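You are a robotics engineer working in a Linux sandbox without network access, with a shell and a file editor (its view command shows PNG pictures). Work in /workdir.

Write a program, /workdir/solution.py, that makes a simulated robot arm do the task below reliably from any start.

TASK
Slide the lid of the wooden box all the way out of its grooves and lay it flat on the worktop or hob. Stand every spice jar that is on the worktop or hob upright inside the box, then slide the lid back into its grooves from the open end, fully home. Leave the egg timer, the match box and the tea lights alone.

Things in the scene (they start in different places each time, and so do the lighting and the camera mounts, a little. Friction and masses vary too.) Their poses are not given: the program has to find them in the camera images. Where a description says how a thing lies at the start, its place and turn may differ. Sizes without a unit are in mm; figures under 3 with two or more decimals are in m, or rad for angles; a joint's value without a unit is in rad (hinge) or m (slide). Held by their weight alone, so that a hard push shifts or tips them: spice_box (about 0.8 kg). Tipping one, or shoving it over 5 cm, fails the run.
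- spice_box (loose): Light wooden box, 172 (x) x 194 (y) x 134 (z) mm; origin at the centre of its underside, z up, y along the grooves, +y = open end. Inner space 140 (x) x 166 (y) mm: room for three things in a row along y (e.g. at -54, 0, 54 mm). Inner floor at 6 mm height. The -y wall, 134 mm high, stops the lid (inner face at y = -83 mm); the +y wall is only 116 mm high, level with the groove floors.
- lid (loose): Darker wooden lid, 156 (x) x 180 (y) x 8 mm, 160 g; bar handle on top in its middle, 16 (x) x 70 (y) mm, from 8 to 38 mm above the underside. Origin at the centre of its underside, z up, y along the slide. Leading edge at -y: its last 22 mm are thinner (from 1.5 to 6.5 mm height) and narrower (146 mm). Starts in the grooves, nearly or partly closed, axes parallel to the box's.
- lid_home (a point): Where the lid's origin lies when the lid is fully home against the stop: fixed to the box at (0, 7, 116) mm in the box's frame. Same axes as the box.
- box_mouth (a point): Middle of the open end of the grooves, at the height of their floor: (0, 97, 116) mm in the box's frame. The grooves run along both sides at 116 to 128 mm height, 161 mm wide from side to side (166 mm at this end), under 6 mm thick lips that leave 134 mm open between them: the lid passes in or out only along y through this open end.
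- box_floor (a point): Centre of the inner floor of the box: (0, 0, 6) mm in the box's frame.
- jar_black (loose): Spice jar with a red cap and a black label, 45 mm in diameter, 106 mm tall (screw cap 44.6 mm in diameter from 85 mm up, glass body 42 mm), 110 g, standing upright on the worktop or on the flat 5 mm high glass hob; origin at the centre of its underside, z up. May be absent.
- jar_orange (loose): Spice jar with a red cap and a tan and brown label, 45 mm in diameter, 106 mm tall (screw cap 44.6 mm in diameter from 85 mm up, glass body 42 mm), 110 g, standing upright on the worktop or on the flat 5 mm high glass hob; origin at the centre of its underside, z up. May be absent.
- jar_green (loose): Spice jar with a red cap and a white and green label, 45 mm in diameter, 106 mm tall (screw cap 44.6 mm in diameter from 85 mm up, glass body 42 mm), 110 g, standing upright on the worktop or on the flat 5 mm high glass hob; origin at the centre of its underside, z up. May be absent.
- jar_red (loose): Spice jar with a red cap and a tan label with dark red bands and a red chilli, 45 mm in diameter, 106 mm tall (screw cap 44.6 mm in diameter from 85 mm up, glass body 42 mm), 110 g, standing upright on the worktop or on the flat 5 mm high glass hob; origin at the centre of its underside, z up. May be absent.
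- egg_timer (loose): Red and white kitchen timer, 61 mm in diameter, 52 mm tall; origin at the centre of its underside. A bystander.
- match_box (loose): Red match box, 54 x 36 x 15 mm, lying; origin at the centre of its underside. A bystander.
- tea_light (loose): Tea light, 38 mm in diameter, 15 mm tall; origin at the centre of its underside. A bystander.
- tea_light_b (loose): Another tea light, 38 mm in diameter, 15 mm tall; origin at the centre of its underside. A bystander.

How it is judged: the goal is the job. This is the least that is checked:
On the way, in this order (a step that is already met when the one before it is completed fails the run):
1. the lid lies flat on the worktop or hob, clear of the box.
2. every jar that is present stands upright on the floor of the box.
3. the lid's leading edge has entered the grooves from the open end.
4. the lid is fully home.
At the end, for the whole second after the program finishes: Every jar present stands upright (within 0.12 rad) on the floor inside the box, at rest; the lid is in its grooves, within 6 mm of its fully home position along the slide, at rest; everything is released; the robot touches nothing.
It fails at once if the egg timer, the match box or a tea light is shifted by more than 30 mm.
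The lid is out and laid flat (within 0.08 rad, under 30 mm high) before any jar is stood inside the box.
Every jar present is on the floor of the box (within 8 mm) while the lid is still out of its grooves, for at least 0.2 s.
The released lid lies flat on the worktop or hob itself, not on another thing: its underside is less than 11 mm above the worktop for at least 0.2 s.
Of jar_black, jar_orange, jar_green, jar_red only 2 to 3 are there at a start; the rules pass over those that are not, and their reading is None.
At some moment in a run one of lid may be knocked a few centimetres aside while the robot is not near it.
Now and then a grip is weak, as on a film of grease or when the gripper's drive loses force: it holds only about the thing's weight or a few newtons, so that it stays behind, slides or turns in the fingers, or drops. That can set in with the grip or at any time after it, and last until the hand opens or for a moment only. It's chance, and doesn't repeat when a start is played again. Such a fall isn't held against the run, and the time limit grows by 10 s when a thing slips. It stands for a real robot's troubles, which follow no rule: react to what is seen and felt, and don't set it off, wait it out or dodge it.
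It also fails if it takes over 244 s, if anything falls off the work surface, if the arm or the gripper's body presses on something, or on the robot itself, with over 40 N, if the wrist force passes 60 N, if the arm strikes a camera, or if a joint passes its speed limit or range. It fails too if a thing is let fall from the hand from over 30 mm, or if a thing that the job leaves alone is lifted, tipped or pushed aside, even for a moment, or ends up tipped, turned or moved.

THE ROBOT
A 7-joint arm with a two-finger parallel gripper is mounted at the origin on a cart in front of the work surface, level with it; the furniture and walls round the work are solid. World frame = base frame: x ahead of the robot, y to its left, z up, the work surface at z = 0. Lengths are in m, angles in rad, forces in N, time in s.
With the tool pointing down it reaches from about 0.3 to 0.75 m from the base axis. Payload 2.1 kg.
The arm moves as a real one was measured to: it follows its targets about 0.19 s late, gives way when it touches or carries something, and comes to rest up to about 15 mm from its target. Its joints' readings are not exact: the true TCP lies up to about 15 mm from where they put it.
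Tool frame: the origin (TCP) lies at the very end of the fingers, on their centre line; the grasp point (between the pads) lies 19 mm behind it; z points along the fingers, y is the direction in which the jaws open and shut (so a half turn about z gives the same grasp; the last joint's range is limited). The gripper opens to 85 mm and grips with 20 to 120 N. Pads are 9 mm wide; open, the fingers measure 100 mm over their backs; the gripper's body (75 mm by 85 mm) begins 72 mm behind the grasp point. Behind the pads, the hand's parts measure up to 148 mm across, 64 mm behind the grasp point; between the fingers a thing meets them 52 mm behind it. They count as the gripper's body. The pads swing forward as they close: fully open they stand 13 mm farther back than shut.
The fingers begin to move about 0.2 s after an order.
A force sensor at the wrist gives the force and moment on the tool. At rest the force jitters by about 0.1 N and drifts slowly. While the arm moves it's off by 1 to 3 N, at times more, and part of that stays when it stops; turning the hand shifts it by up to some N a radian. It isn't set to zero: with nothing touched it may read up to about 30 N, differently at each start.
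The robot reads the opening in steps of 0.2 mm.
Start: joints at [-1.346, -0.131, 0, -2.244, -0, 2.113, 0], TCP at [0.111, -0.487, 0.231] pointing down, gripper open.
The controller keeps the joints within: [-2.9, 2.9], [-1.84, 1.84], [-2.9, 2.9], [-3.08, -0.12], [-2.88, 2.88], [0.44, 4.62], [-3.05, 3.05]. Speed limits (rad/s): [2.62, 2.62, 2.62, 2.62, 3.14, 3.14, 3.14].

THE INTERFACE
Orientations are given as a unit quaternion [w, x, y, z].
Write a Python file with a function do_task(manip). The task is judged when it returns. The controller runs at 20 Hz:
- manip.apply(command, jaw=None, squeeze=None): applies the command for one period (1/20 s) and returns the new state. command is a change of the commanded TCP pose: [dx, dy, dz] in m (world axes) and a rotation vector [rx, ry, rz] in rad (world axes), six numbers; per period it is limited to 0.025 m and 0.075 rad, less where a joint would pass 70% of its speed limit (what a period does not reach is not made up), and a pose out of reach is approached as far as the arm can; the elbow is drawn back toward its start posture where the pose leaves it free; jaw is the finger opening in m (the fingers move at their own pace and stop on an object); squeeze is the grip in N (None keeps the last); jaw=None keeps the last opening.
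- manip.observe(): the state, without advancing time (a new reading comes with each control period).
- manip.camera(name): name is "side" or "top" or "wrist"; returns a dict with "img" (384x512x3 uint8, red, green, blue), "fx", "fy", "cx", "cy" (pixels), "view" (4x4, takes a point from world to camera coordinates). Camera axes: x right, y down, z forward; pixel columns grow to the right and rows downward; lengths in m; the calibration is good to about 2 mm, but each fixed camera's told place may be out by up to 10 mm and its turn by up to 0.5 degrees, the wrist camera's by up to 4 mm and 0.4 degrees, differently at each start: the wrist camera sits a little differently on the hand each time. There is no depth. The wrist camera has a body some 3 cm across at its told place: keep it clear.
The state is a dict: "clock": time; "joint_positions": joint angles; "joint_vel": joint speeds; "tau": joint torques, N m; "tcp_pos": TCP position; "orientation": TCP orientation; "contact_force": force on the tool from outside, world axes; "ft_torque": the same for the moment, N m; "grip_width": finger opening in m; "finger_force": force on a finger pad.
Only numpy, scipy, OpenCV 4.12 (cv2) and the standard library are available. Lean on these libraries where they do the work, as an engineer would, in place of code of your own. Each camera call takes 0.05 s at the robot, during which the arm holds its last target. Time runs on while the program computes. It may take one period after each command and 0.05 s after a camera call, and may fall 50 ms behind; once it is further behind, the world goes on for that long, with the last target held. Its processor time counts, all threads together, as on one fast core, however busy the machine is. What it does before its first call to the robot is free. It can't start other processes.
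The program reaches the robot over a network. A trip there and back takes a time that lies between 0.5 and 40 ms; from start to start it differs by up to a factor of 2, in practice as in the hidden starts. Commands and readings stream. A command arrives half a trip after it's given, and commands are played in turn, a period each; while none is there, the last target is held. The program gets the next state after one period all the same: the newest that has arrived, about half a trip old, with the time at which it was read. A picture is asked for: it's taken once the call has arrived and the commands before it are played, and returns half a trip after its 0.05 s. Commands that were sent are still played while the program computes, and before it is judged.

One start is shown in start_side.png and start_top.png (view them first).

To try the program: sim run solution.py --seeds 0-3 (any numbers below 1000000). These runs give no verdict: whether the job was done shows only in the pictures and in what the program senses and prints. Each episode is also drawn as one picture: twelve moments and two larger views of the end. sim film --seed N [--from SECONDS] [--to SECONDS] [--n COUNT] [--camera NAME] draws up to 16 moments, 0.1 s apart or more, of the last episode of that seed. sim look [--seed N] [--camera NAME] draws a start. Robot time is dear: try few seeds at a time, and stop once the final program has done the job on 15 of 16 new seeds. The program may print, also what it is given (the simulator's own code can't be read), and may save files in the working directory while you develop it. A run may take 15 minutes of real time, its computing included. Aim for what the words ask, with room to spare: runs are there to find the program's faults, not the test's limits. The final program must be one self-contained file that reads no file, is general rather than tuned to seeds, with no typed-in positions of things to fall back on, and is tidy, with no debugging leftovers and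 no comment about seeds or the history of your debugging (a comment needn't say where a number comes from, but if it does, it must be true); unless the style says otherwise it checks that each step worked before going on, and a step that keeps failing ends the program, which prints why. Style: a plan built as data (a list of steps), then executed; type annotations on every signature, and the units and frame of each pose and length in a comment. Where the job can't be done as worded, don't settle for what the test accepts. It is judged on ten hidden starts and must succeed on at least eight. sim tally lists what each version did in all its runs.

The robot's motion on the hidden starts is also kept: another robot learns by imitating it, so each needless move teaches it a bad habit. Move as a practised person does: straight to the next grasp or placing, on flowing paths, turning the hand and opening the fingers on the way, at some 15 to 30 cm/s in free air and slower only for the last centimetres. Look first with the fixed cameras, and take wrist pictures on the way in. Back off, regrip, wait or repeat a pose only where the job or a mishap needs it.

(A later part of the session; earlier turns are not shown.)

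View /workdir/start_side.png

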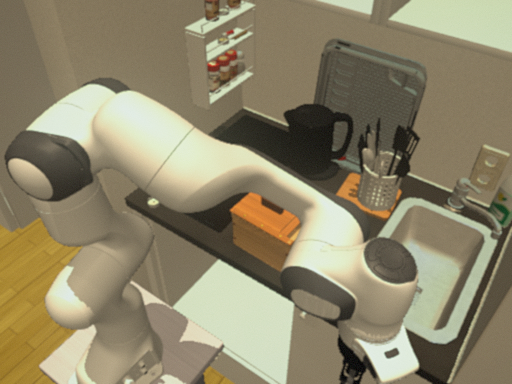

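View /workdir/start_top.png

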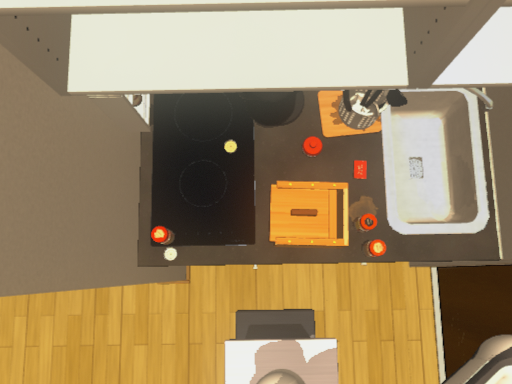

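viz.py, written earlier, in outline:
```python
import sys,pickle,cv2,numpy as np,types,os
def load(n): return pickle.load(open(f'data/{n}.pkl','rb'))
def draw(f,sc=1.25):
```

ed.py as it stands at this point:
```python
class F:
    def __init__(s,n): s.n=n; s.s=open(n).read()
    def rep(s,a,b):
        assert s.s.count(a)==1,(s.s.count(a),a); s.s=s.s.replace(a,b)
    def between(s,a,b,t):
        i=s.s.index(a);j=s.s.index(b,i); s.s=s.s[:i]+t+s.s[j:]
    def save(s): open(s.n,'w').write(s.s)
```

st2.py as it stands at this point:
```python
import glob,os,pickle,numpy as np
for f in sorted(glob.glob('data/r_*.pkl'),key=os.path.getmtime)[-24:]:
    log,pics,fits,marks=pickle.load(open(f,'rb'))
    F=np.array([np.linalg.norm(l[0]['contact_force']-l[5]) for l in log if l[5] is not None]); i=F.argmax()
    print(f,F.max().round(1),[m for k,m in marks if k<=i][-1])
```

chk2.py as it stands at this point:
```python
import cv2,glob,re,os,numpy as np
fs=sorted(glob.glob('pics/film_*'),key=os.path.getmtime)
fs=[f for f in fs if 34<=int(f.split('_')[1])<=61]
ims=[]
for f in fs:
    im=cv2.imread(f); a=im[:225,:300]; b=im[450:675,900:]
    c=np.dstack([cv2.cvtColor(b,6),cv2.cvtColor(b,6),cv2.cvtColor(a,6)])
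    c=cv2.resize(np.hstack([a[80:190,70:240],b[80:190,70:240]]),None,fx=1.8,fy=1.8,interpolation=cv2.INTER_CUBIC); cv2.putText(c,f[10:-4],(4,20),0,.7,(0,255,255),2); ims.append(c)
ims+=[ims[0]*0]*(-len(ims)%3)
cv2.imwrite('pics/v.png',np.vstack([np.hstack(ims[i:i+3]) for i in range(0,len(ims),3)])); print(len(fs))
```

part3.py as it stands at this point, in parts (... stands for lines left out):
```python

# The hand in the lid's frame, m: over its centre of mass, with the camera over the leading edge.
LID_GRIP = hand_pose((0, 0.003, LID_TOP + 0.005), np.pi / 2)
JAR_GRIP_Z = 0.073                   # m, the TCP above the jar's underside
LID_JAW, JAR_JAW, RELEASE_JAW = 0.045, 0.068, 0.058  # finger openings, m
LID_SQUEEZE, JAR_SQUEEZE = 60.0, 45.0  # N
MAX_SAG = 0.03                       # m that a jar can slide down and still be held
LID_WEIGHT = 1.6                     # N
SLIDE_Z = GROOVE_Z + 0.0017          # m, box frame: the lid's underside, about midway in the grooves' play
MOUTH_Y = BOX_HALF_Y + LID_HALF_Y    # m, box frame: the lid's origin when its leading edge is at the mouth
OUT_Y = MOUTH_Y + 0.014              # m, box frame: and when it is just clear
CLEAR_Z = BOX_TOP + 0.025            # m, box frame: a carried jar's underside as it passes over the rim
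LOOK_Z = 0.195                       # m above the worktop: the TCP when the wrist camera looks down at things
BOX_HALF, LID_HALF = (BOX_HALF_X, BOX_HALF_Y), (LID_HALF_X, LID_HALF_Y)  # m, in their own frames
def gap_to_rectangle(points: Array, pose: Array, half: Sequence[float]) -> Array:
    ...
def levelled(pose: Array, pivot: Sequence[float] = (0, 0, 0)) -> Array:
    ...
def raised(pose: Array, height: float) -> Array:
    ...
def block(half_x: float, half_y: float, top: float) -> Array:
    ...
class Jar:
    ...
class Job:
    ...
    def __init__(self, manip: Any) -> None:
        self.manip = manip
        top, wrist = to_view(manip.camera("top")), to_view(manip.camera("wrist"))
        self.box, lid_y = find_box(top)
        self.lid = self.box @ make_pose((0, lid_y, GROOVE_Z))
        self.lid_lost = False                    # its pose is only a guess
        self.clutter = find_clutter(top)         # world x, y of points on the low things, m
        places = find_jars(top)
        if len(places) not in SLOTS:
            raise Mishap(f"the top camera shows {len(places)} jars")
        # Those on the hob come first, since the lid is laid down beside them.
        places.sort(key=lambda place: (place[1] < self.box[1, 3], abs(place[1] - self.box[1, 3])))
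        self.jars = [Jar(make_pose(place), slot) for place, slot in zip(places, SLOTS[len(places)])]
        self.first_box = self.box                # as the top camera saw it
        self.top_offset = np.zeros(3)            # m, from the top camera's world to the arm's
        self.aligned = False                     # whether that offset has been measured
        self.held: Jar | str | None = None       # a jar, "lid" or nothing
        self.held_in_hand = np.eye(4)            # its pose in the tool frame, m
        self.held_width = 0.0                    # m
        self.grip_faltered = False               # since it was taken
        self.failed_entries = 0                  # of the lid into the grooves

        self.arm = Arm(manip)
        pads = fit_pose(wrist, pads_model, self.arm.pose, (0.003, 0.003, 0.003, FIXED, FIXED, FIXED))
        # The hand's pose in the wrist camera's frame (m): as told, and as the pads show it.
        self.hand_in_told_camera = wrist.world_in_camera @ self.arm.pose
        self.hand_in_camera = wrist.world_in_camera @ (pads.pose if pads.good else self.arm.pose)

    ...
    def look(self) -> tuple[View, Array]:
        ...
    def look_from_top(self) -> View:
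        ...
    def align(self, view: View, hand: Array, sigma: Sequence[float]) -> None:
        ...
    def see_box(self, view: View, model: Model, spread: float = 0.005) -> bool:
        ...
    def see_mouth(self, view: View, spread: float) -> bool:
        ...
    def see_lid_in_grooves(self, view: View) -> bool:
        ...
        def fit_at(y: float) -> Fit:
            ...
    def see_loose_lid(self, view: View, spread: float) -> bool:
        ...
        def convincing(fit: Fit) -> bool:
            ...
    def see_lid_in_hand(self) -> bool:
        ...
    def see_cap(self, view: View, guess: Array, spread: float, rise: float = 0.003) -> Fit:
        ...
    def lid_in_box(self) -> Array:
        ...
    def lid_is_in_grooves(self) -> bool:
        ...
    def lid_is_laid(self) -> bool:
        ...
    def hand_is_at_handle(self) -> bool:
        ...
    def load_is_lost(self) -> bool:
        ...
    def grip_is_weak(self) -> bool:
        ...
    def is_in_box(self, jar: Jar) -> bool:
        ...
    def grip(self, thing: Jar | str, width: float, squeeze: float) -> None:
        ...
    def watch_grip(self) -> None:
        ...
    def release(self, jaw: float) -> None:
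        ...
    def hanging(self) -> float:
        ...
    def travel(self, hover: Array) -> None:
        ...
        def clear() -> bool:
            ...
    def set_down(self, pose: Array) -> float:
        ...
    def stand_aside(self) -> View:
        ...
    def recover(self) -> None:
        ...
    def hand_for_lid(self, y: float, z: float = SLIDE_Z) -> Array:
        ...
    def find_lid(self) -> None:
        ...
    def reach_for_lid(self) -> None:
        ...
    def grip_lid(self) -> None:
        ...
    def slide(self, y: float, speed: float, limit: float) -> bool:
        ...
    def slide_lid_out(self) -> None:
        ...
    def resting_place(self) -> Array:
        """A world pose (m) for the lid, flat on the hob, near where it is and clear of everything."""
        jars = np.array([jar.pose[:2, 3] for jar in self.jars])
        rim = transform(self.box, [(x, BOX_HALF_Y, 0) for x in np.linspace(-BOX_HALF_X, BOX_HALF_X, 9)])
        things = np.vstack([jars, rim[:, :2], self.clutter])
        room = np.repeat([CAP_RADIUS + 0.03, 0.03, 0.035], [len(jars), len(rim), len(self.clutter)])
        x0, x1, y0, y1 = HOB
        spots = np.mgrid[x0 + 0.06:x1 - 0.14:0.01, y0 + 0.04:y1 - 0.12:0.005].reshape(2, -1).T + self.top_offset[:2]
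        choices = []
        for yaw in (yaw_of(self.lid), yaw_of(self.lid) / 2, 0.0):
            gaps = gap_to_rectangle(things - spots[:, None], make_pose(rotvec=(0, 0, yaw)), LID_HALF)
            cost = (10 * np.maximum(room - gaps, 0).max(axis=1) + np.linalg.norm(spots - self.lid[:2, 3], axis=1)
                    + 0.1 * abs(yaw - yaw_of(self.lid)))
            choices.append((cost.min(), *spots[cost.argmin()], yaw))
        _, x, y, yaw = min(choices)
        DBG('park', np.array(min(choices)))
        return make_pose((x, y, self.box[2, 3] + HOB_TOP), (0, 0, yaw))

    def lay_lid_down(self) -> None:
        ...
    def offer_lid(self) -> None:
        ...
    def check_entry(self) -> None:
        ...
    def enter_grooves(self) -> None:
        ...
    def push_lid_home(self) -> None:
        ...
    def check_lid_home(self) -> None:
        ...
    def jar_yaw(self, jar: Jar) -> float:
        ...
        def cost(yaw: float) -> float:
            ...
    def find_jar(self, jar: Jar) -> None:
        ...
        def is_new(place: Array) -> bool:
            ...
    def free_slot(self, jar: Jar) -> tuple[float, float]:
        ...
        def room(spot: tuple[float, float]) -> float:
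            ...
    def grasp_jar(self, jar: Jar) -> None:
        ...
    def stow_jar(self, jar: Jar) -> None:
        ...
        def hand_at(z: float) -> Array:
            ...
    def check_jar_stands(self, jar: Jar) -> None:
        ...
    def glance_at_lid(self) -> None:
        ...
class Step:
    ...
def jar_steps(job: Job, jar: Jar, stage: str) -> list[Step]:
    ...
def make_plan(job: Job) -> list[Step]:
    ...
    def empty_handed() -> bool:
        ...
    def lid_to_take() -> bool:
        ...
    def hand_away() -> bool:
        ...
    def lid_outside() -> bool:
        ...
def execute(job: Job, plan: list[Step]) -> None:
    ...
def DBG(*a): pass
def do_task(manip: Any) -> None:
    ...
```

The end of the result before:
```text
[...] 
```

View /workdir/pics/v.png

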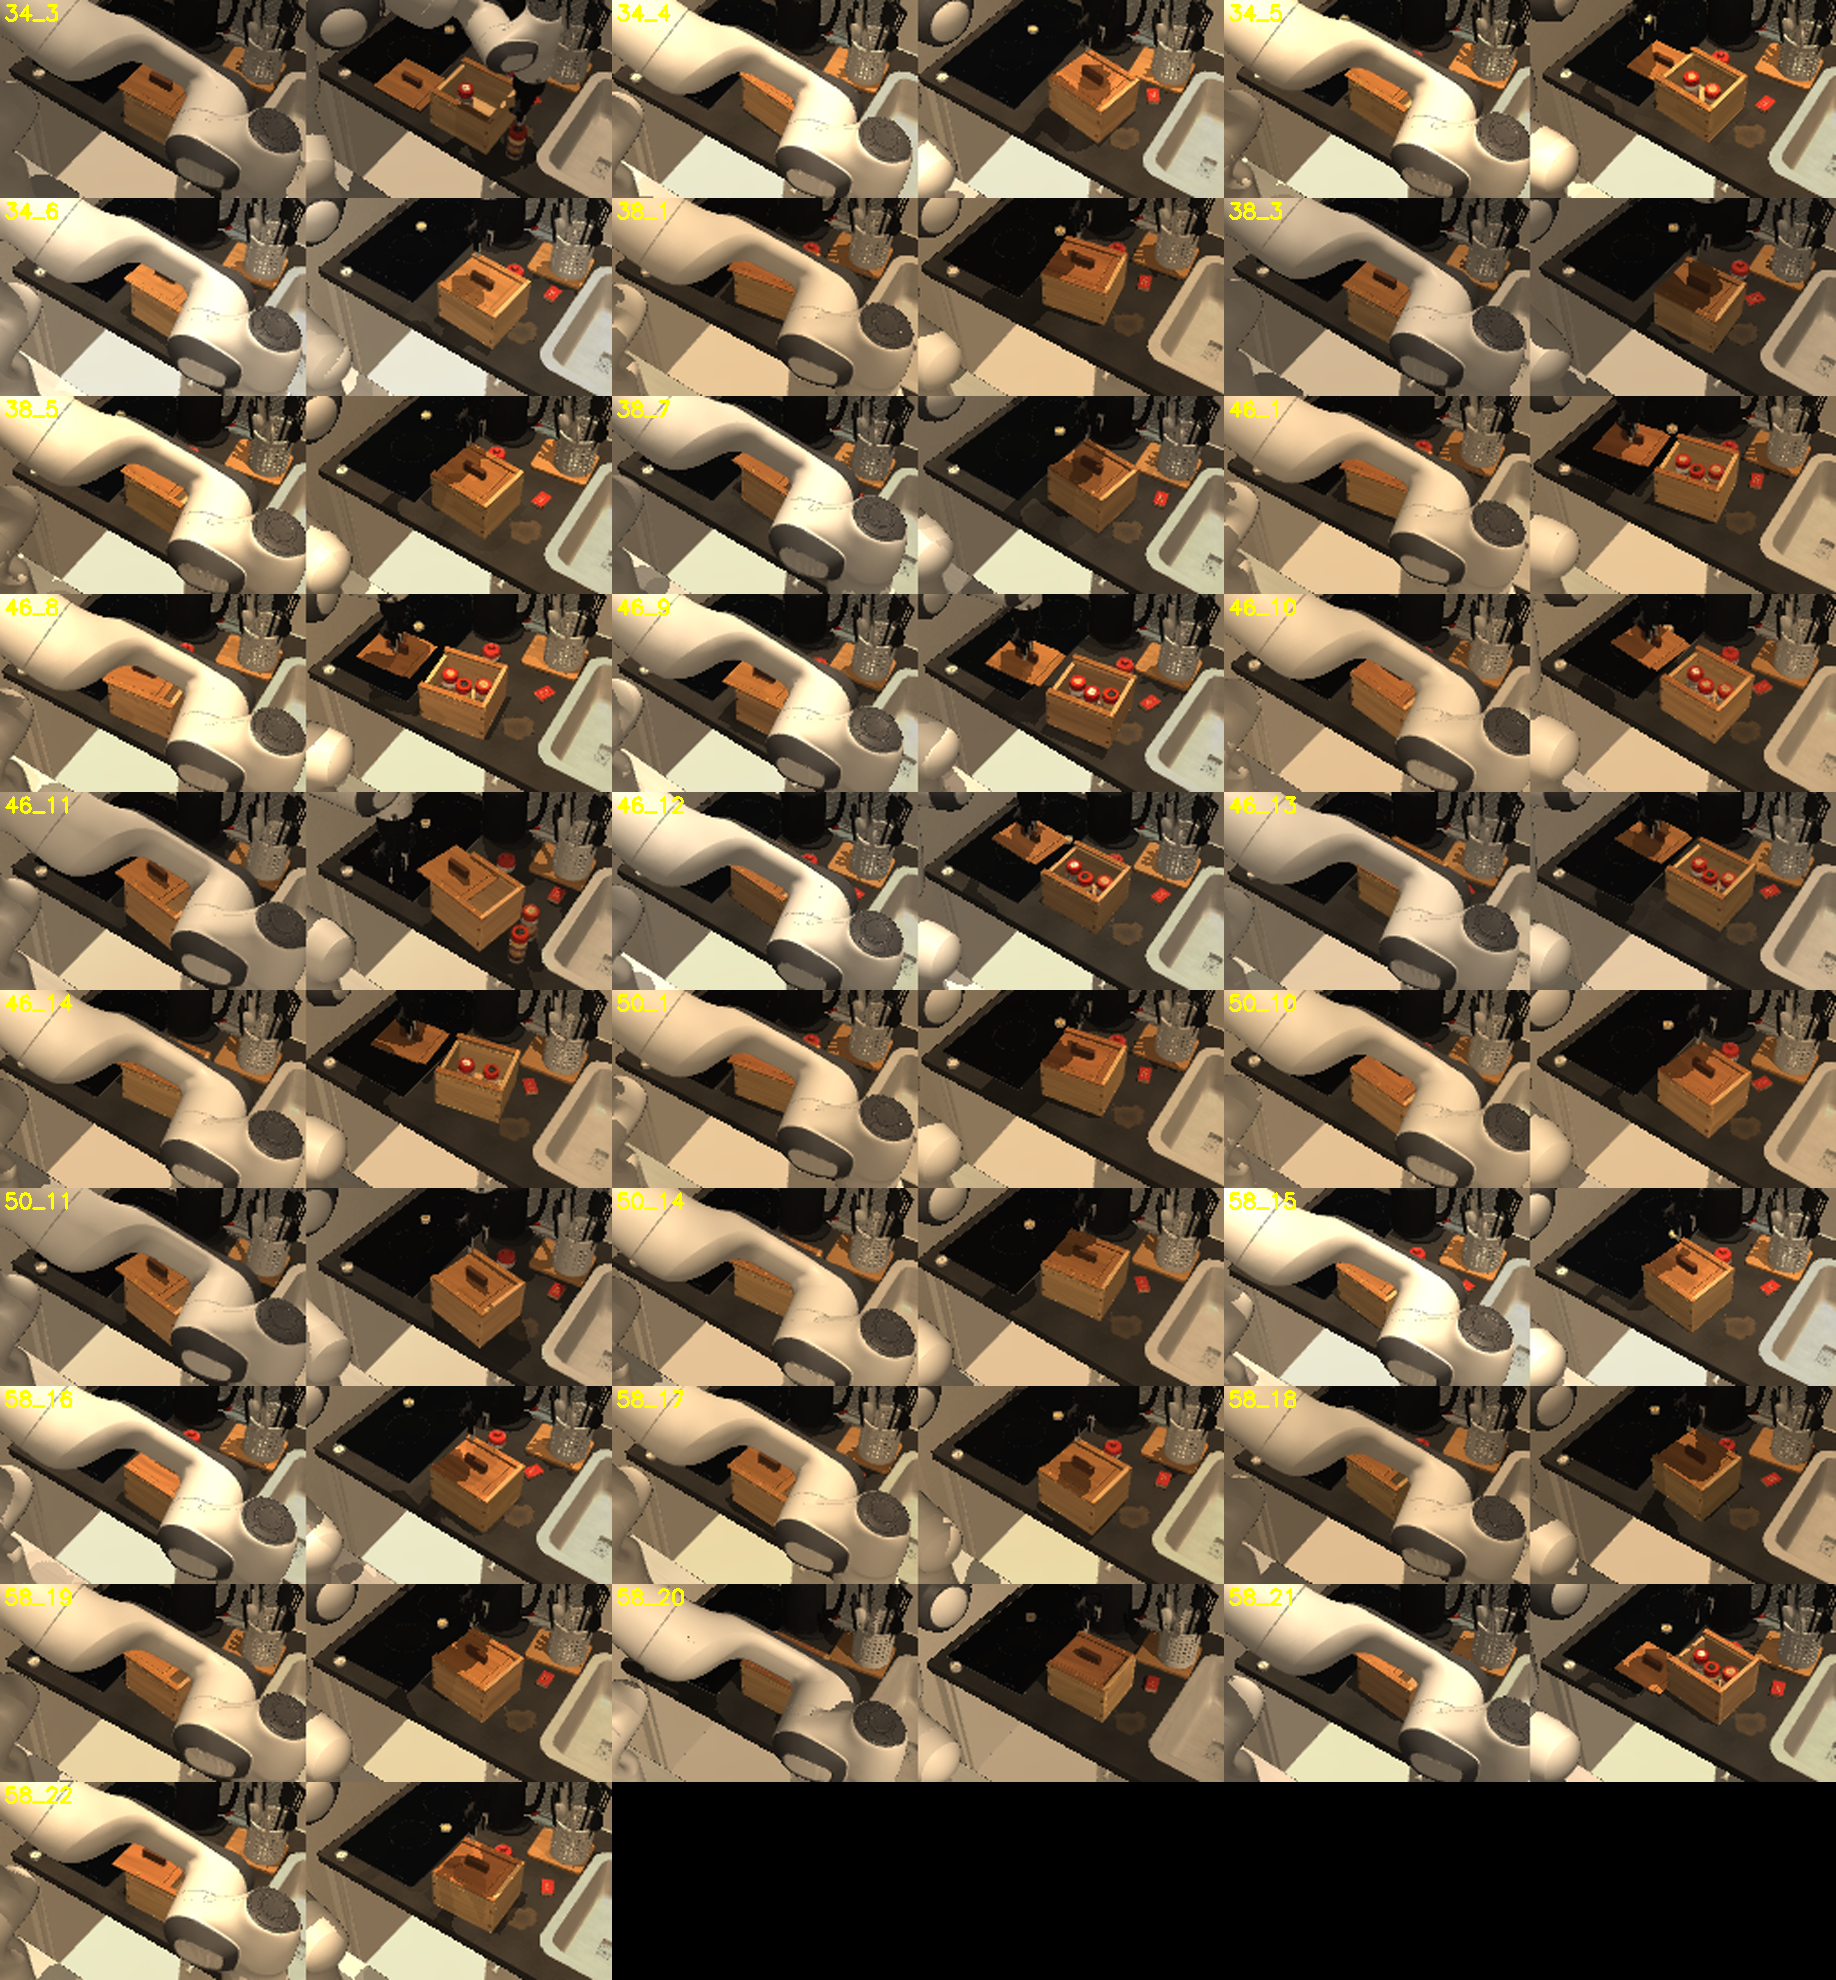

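```bash
cd /workdir; cat > chk3.py <<'E'
import cv2,glob,os,pickle,numpy as np
t0=os.path.getmtime('pics/film_34_6.png'); t1=os.path.getmtime('pics/film_58_22.png')
ims=[]
for f in sorted(glob.glob('data/r_*.pkl'),key=os.path.getmtime):
    if t0<os.path.getmtime(f)<=t1:
        tops=[np.asarray(c['img']) for n,i,c in pickle.load(open(f,'rb'))[1] if n=='top']
        a,b=tops[0][...,0],tops[-1][...,0]
        c=cv2.resize(np.dstack([b,b,a])[95:285,120:400],None,fx=1.5,fy=1.5); cv2.putText(c,f[5:-4]+f' {len(tops)}',(4,20),0,.6,(0,255,255),2); ims.append(c)
ims+=[ims[0]*0]*(-len(ims)%4)
cv2.imwrite('pics/v.png',np.vstack([np.hstack(ims[i:i+4]) for i in range(0,len(ims),4)]))
E
python3 chk3.py
```

View /workdir/pics/v.png

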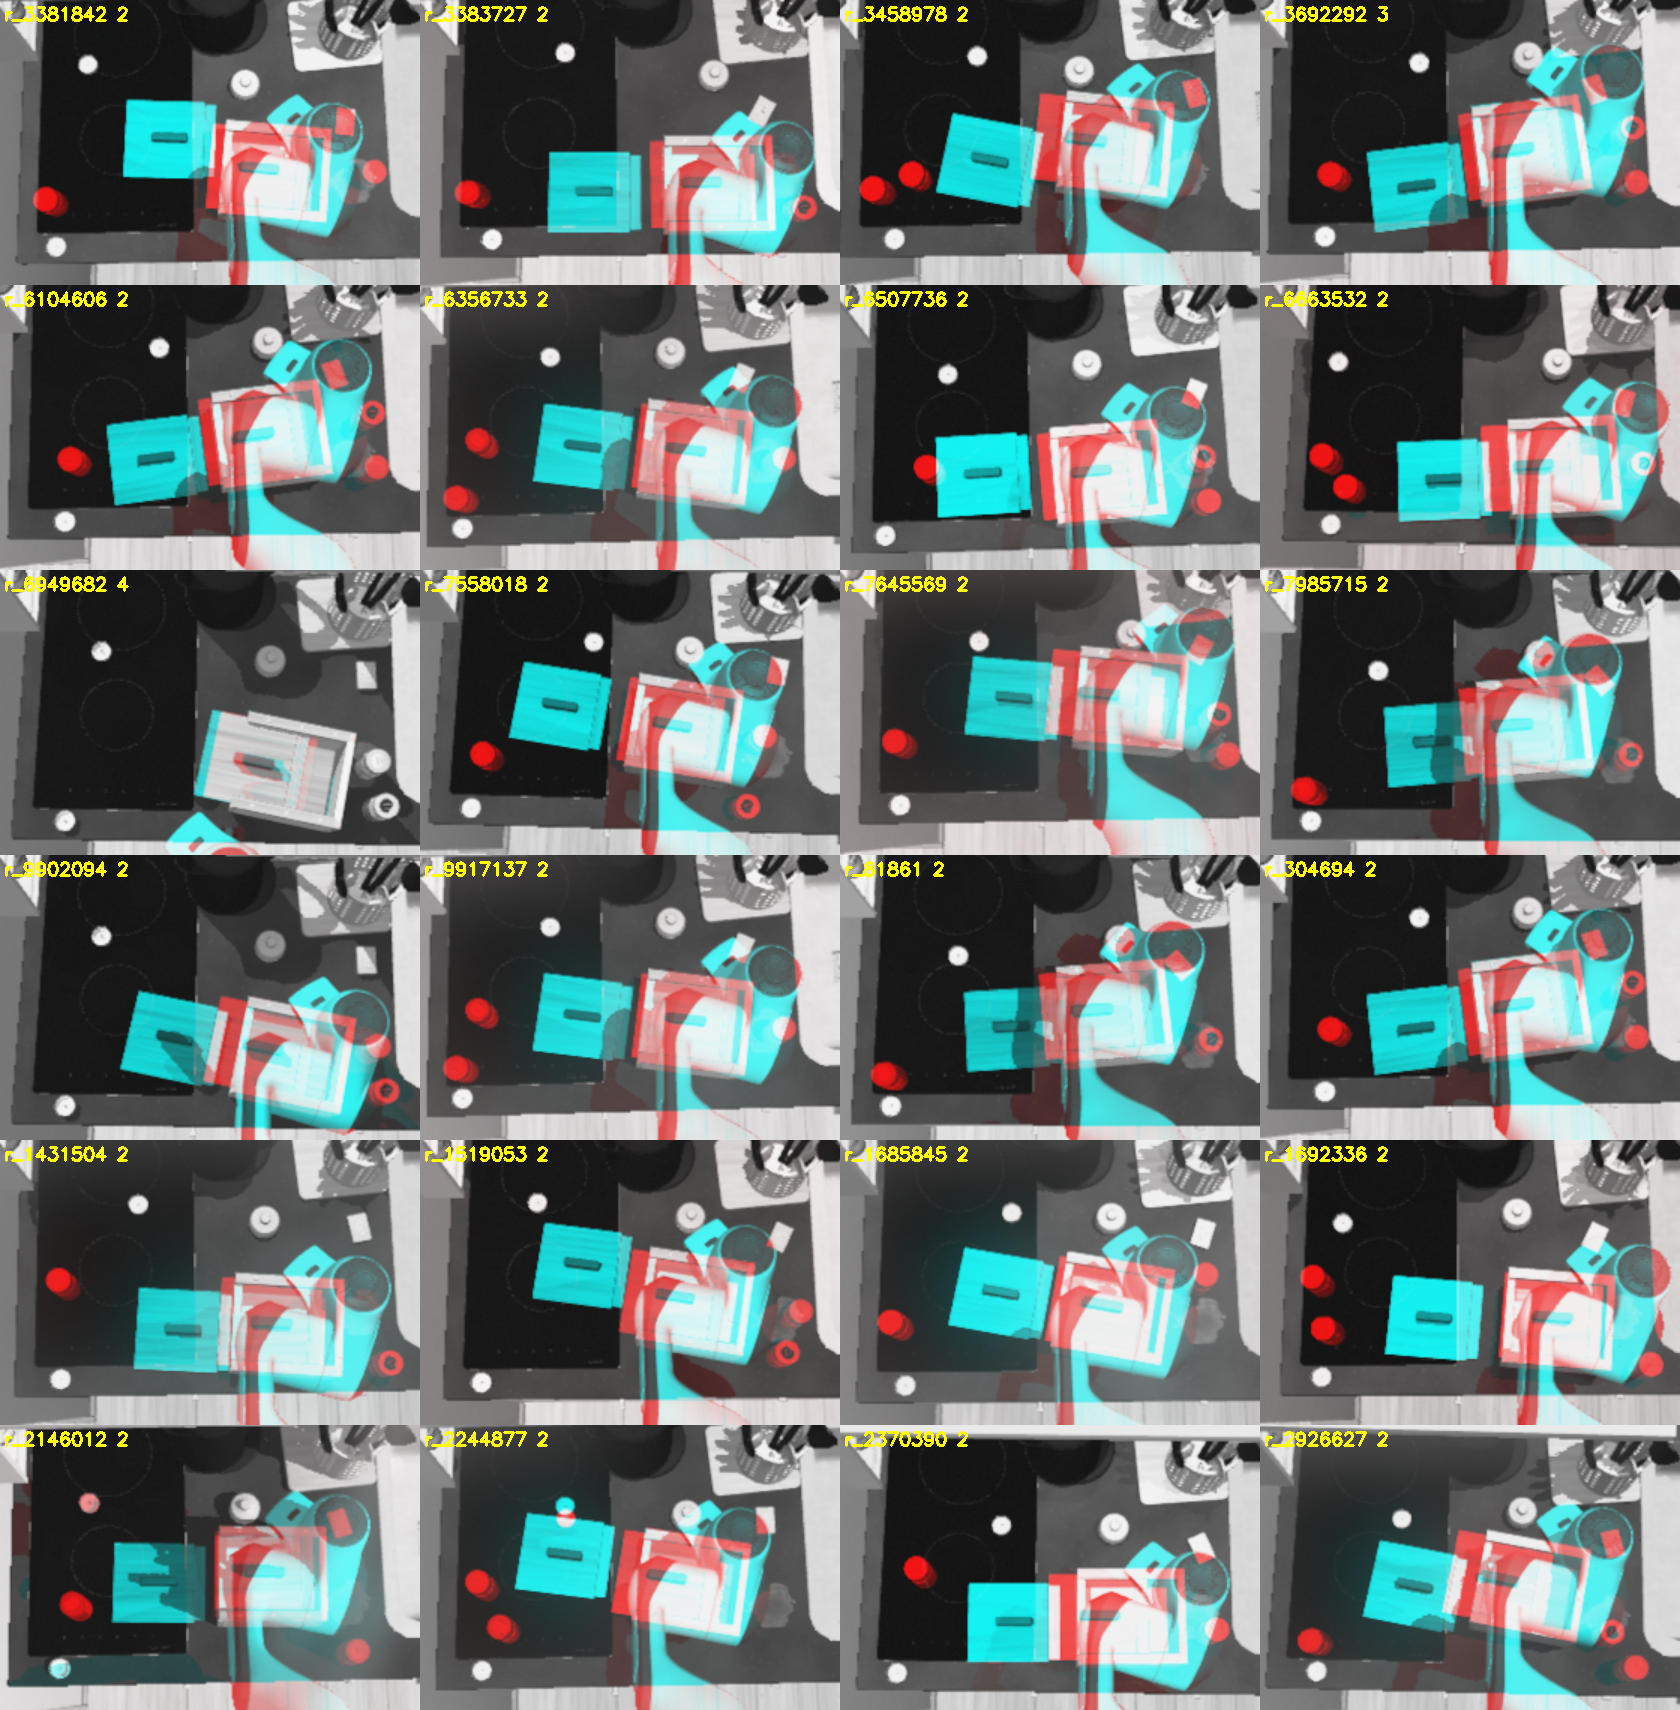

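```bash
cd /workdir; cat > kn.py <<'E'
import glob
from viz import *
t0=os.path.getmtime('pics/film_30_2.png')
for f in sorted(glob.glob('data/r_*.pkl'),key=os.path.getmtime):
    if os.path.getmtime(f)<t0: continue
    log,pics,fits,marks=pickle.load(open(f,'rb'))
    g=[i for i,m in marks if m=='grasp it']; r=[i for i,m in marks if m=='grip the handle' and g and i>g[0]]
    if not r: continue
    a,b=[np.array(log[i][0]['tcp_pos'])[:2]*1000 for i in (g[0],r[0])]
    if np.linalg.norm(b-a)>12: print(f,a,b-a,np.linalg.norm(b-a).round())
E
python3 kn.py; python3 - <<'E'
import pickle,glob
p=pickle.load(open(sorted(glob.glob('/workdir/data/p_*.pkl'))[0],'rb')); print(type(p), p.keys() if isinstance(p,dict) else [type(x) for x in p])
E
cat t1.py | head -12
```

```text
data/r_3381842.pkl [546.9 123.6] [ 63.9 -17. ] 66.0
data/r_3458978.pkl [604.  106.1] [-54.2  17. ] 57.0
data/r_3692292.pkl [514.2 157.3] [-18.5 -33.4] 38.0
data/r_6507736.pkl [494.5 121.4] [20.5 35.7] 41.0
data/r_7558018.pkl [584.5 133.9] [23.6 24.9] 34.0
data/r_7985715.pkl [546.  131.9] [  7.6 -27.5] 29.0
data/r_81861.pkl [544.6 131.4] [  8.8 -26.4] 28.0
data/r_1431504.pkl [515.  109.9] [-23.  -22.9] 32.0
data/r_1519053.pkl [574.2 134.3] [59.2  1.4] 59.0
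data/r_2244877.pkl [588.5 125.1] [40.  29.1] 49.0
data/r_5325423.pkl [502.7 127.2] [-57.7  24. ] 62.0
<class 'dict'> dict_keys(['top', 'side', 'wrist', 's'])
from viz import *
import glob
D=[pickle.load(open(f,'rb')) for f in sorted(glob.glob('data/p_*.pkl'))]
for i,d in enumerate(D):
    r=[];S.DBG=lambda k,*a:r.append([round(float(x),2) for x in a])
    print(i,len(S.find_jars(S.to_view(d['top']))),r)
```

```bash
cd /workdir; cat > pk.py <<'E'
import glob
from viz import *
tops=[pickle.load(open(f,'rb'))['top'] for f in sorted(glob.glob('data/p_*.pkl'))]+[load(n)[1][0][2] for n in 'r_2244877 r_8067875 r_8099815 r_8212994 r_8227510 r_5229515 r_5970263'.split()]
ims=[];out=[]
for t in tops:
    v=S.to_view(t); j=S.Job.__new__(S.Job); j.box,_=S.find_box(v); j.top_offset=np.zeros(3)
    pl=S.find_jars(v); j.jars=[S.Jar(S.make_pose(p),(0,0)) for p in pl]
    old=S.find_clutter(v)
    for p in pl: v.cover(p+S.block(.027,.027,S.JAR_HEIGHT+.004))
    by=S.find_clutter(v); j.clutter=by if hasattr(S,'KNOCK') else old
    j.lid=j.box@S.make_pose((0,.201,.118)); R=j.resting_place()
    rim=S.transform(j.box,[(x,.097,0) for x in np.linspace(-.086,.086,9)])
    g=lambda P:S.gap_to_rectangle(P,R,S.LID_HALF).min()*1000
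    out.append((g(by),g(np.array(pl))-22,g(rim),np.linalg.norm(R[:2,3]-j.lid[:2,3])*1000,R[0,3]*1000,R[1,3]*1000))
    im=v.image[:,:,::-1].copy()
    for p in v.project(np.c_[by,np.full(len(by),.015)]): cv2.circle(im,tuple(p.astype(int)),0,(255,255,0))
    cv2.polylines(im,[v.project(S.transform(R,[(-.078,-.09,0),(.078,-.09,0),(.078,.09,0),(-.078,.09,0)])).astype(np.int32)],True,(0,255,0)); ims.append(im[95:290,115:400])
print(np.array(out).T.round().astype(int)); sheet(ims,6)
E
python3 pk.py
python3 - <<'E'
from ed import F
f=F('part3.py')
f.rep('''        self.clutter = find_clutter(top)         # world x, y of points on the low things, m
''','')
f.rep('''        # Those on the hob come first''','''        for place in places:
            top.cover(place + block(0.027, 0.027, JAR_HEIGHT + 0.004))
        self.clutter = find_clutter(top)         # world x, y of points on the things to be left alone, m
        # The jars on the hob come first''')
f.rep("LID_WEIGHT = 1.6 ","KNOCK = 0.08                         # m: more than the laid lid is likely to be knocked aside\nLID_WEIGHT = 1.6 ")
f.rep('''        """A world pose (m) for the lid, flat on the hob, near where it is and clear of everything."""
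''','''        """A world pose (m) for the lid, flat on the hob, near where it is and clear of everything.

        If there is room, it is so far from the things to be left alone that a knock won't send it into them.
        """
''')
f.rep('''            cost = (10 * np.maximum(room - gaps, 0).max(axis=1) + np.linalg.norm(spots - self.lid[:2, 3], axis=1)
                    + 0.1 * abs(yaw - yaw_of(self.lid)))
''','''            crowding = np.maximum(room - gaps, 0).max(axis=1)
            exposure = np.maximum(KNOCK - gaps[:, -len(self.clutter):].min(axis=1), 0)
            detour = np.linalg.norm(spots - self.lid[:2, 3], axis=1) + 0.1 * abs(yaw - yaw_of(self.lid))
            cost = 20 * crowding + 5 * exposure + detour
''')
f.save()
E
python3 pk.py
```

View /workdir/pics/v.png

```text
[[119  78 118  83  66 102 101  55 108 113 100 121  67 109 112  71  96 103 120  99  82  36 100 109  99  99  81 125  83  80 114]
 [ 67  33 123 109  70  80 113  30  60  14 260  71  34  98  87  64  85  79 286  37  37  75  63  74  37 101 103  35  36  19   5]
 [ 43  30  32  50  41  33  50  34  40  14  37  30  32  30  32  30  30  51  32  32  30  34  37  38  32  53  32  32  33  16   5]
 [ 29  18  18  36  28  19  36  24  26   5  23  17  18  17  19  16  18  37  19  18  16  34  23  24  18  39  18  60  19   6   9]
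 [535 515 545 485 575 535 525 595 495 485 515 545 575 615 545 565 495 505 565 585 555 575 495 535 585 495 535 565 535 575 505]
 [110 145 110 110 110 135 110 115 110 125 110 115 150 115 150 145 125 110 150 145 115 140 110 110 145 110 140 145 135 135 145]]
[[119  78 118  83  83 102 101  86 108 113 100 121  77 109 112  82  96 103 120  99  82  81 100 109  99  99  81 125  83  80 114]
 [ 67  33 123 109  74  80 113  28  60  14 260  71  31  98  87  59  85  79 286  37  37  58  63  74  37 101 103  35  36  19   5]
 [ 43  30  32  50  37  33  50  29  40  14  37  30  31  30  32  33  30  51  32  32  30  30  37  38  32  53  32  32  33  16   5]
 [ 29  18  18  36  36  19  36  31  26   5  23  17  19  17  19  20  18  37  19  18  16  70  23  24  18  39  18  60  19   6   9]
 [535 515 545 485 555 535 525 555 495 485 515 545 565 615 545 555 495 505 565 585 555 535 495 535 585 495 535 565 535 575 505]
 [110 145 110 110 110 135 110 115 110 125 110 115 150 115 150 150 125 110 150 145 115 145 110 110 145 110 140 145 135 135 145]]
```

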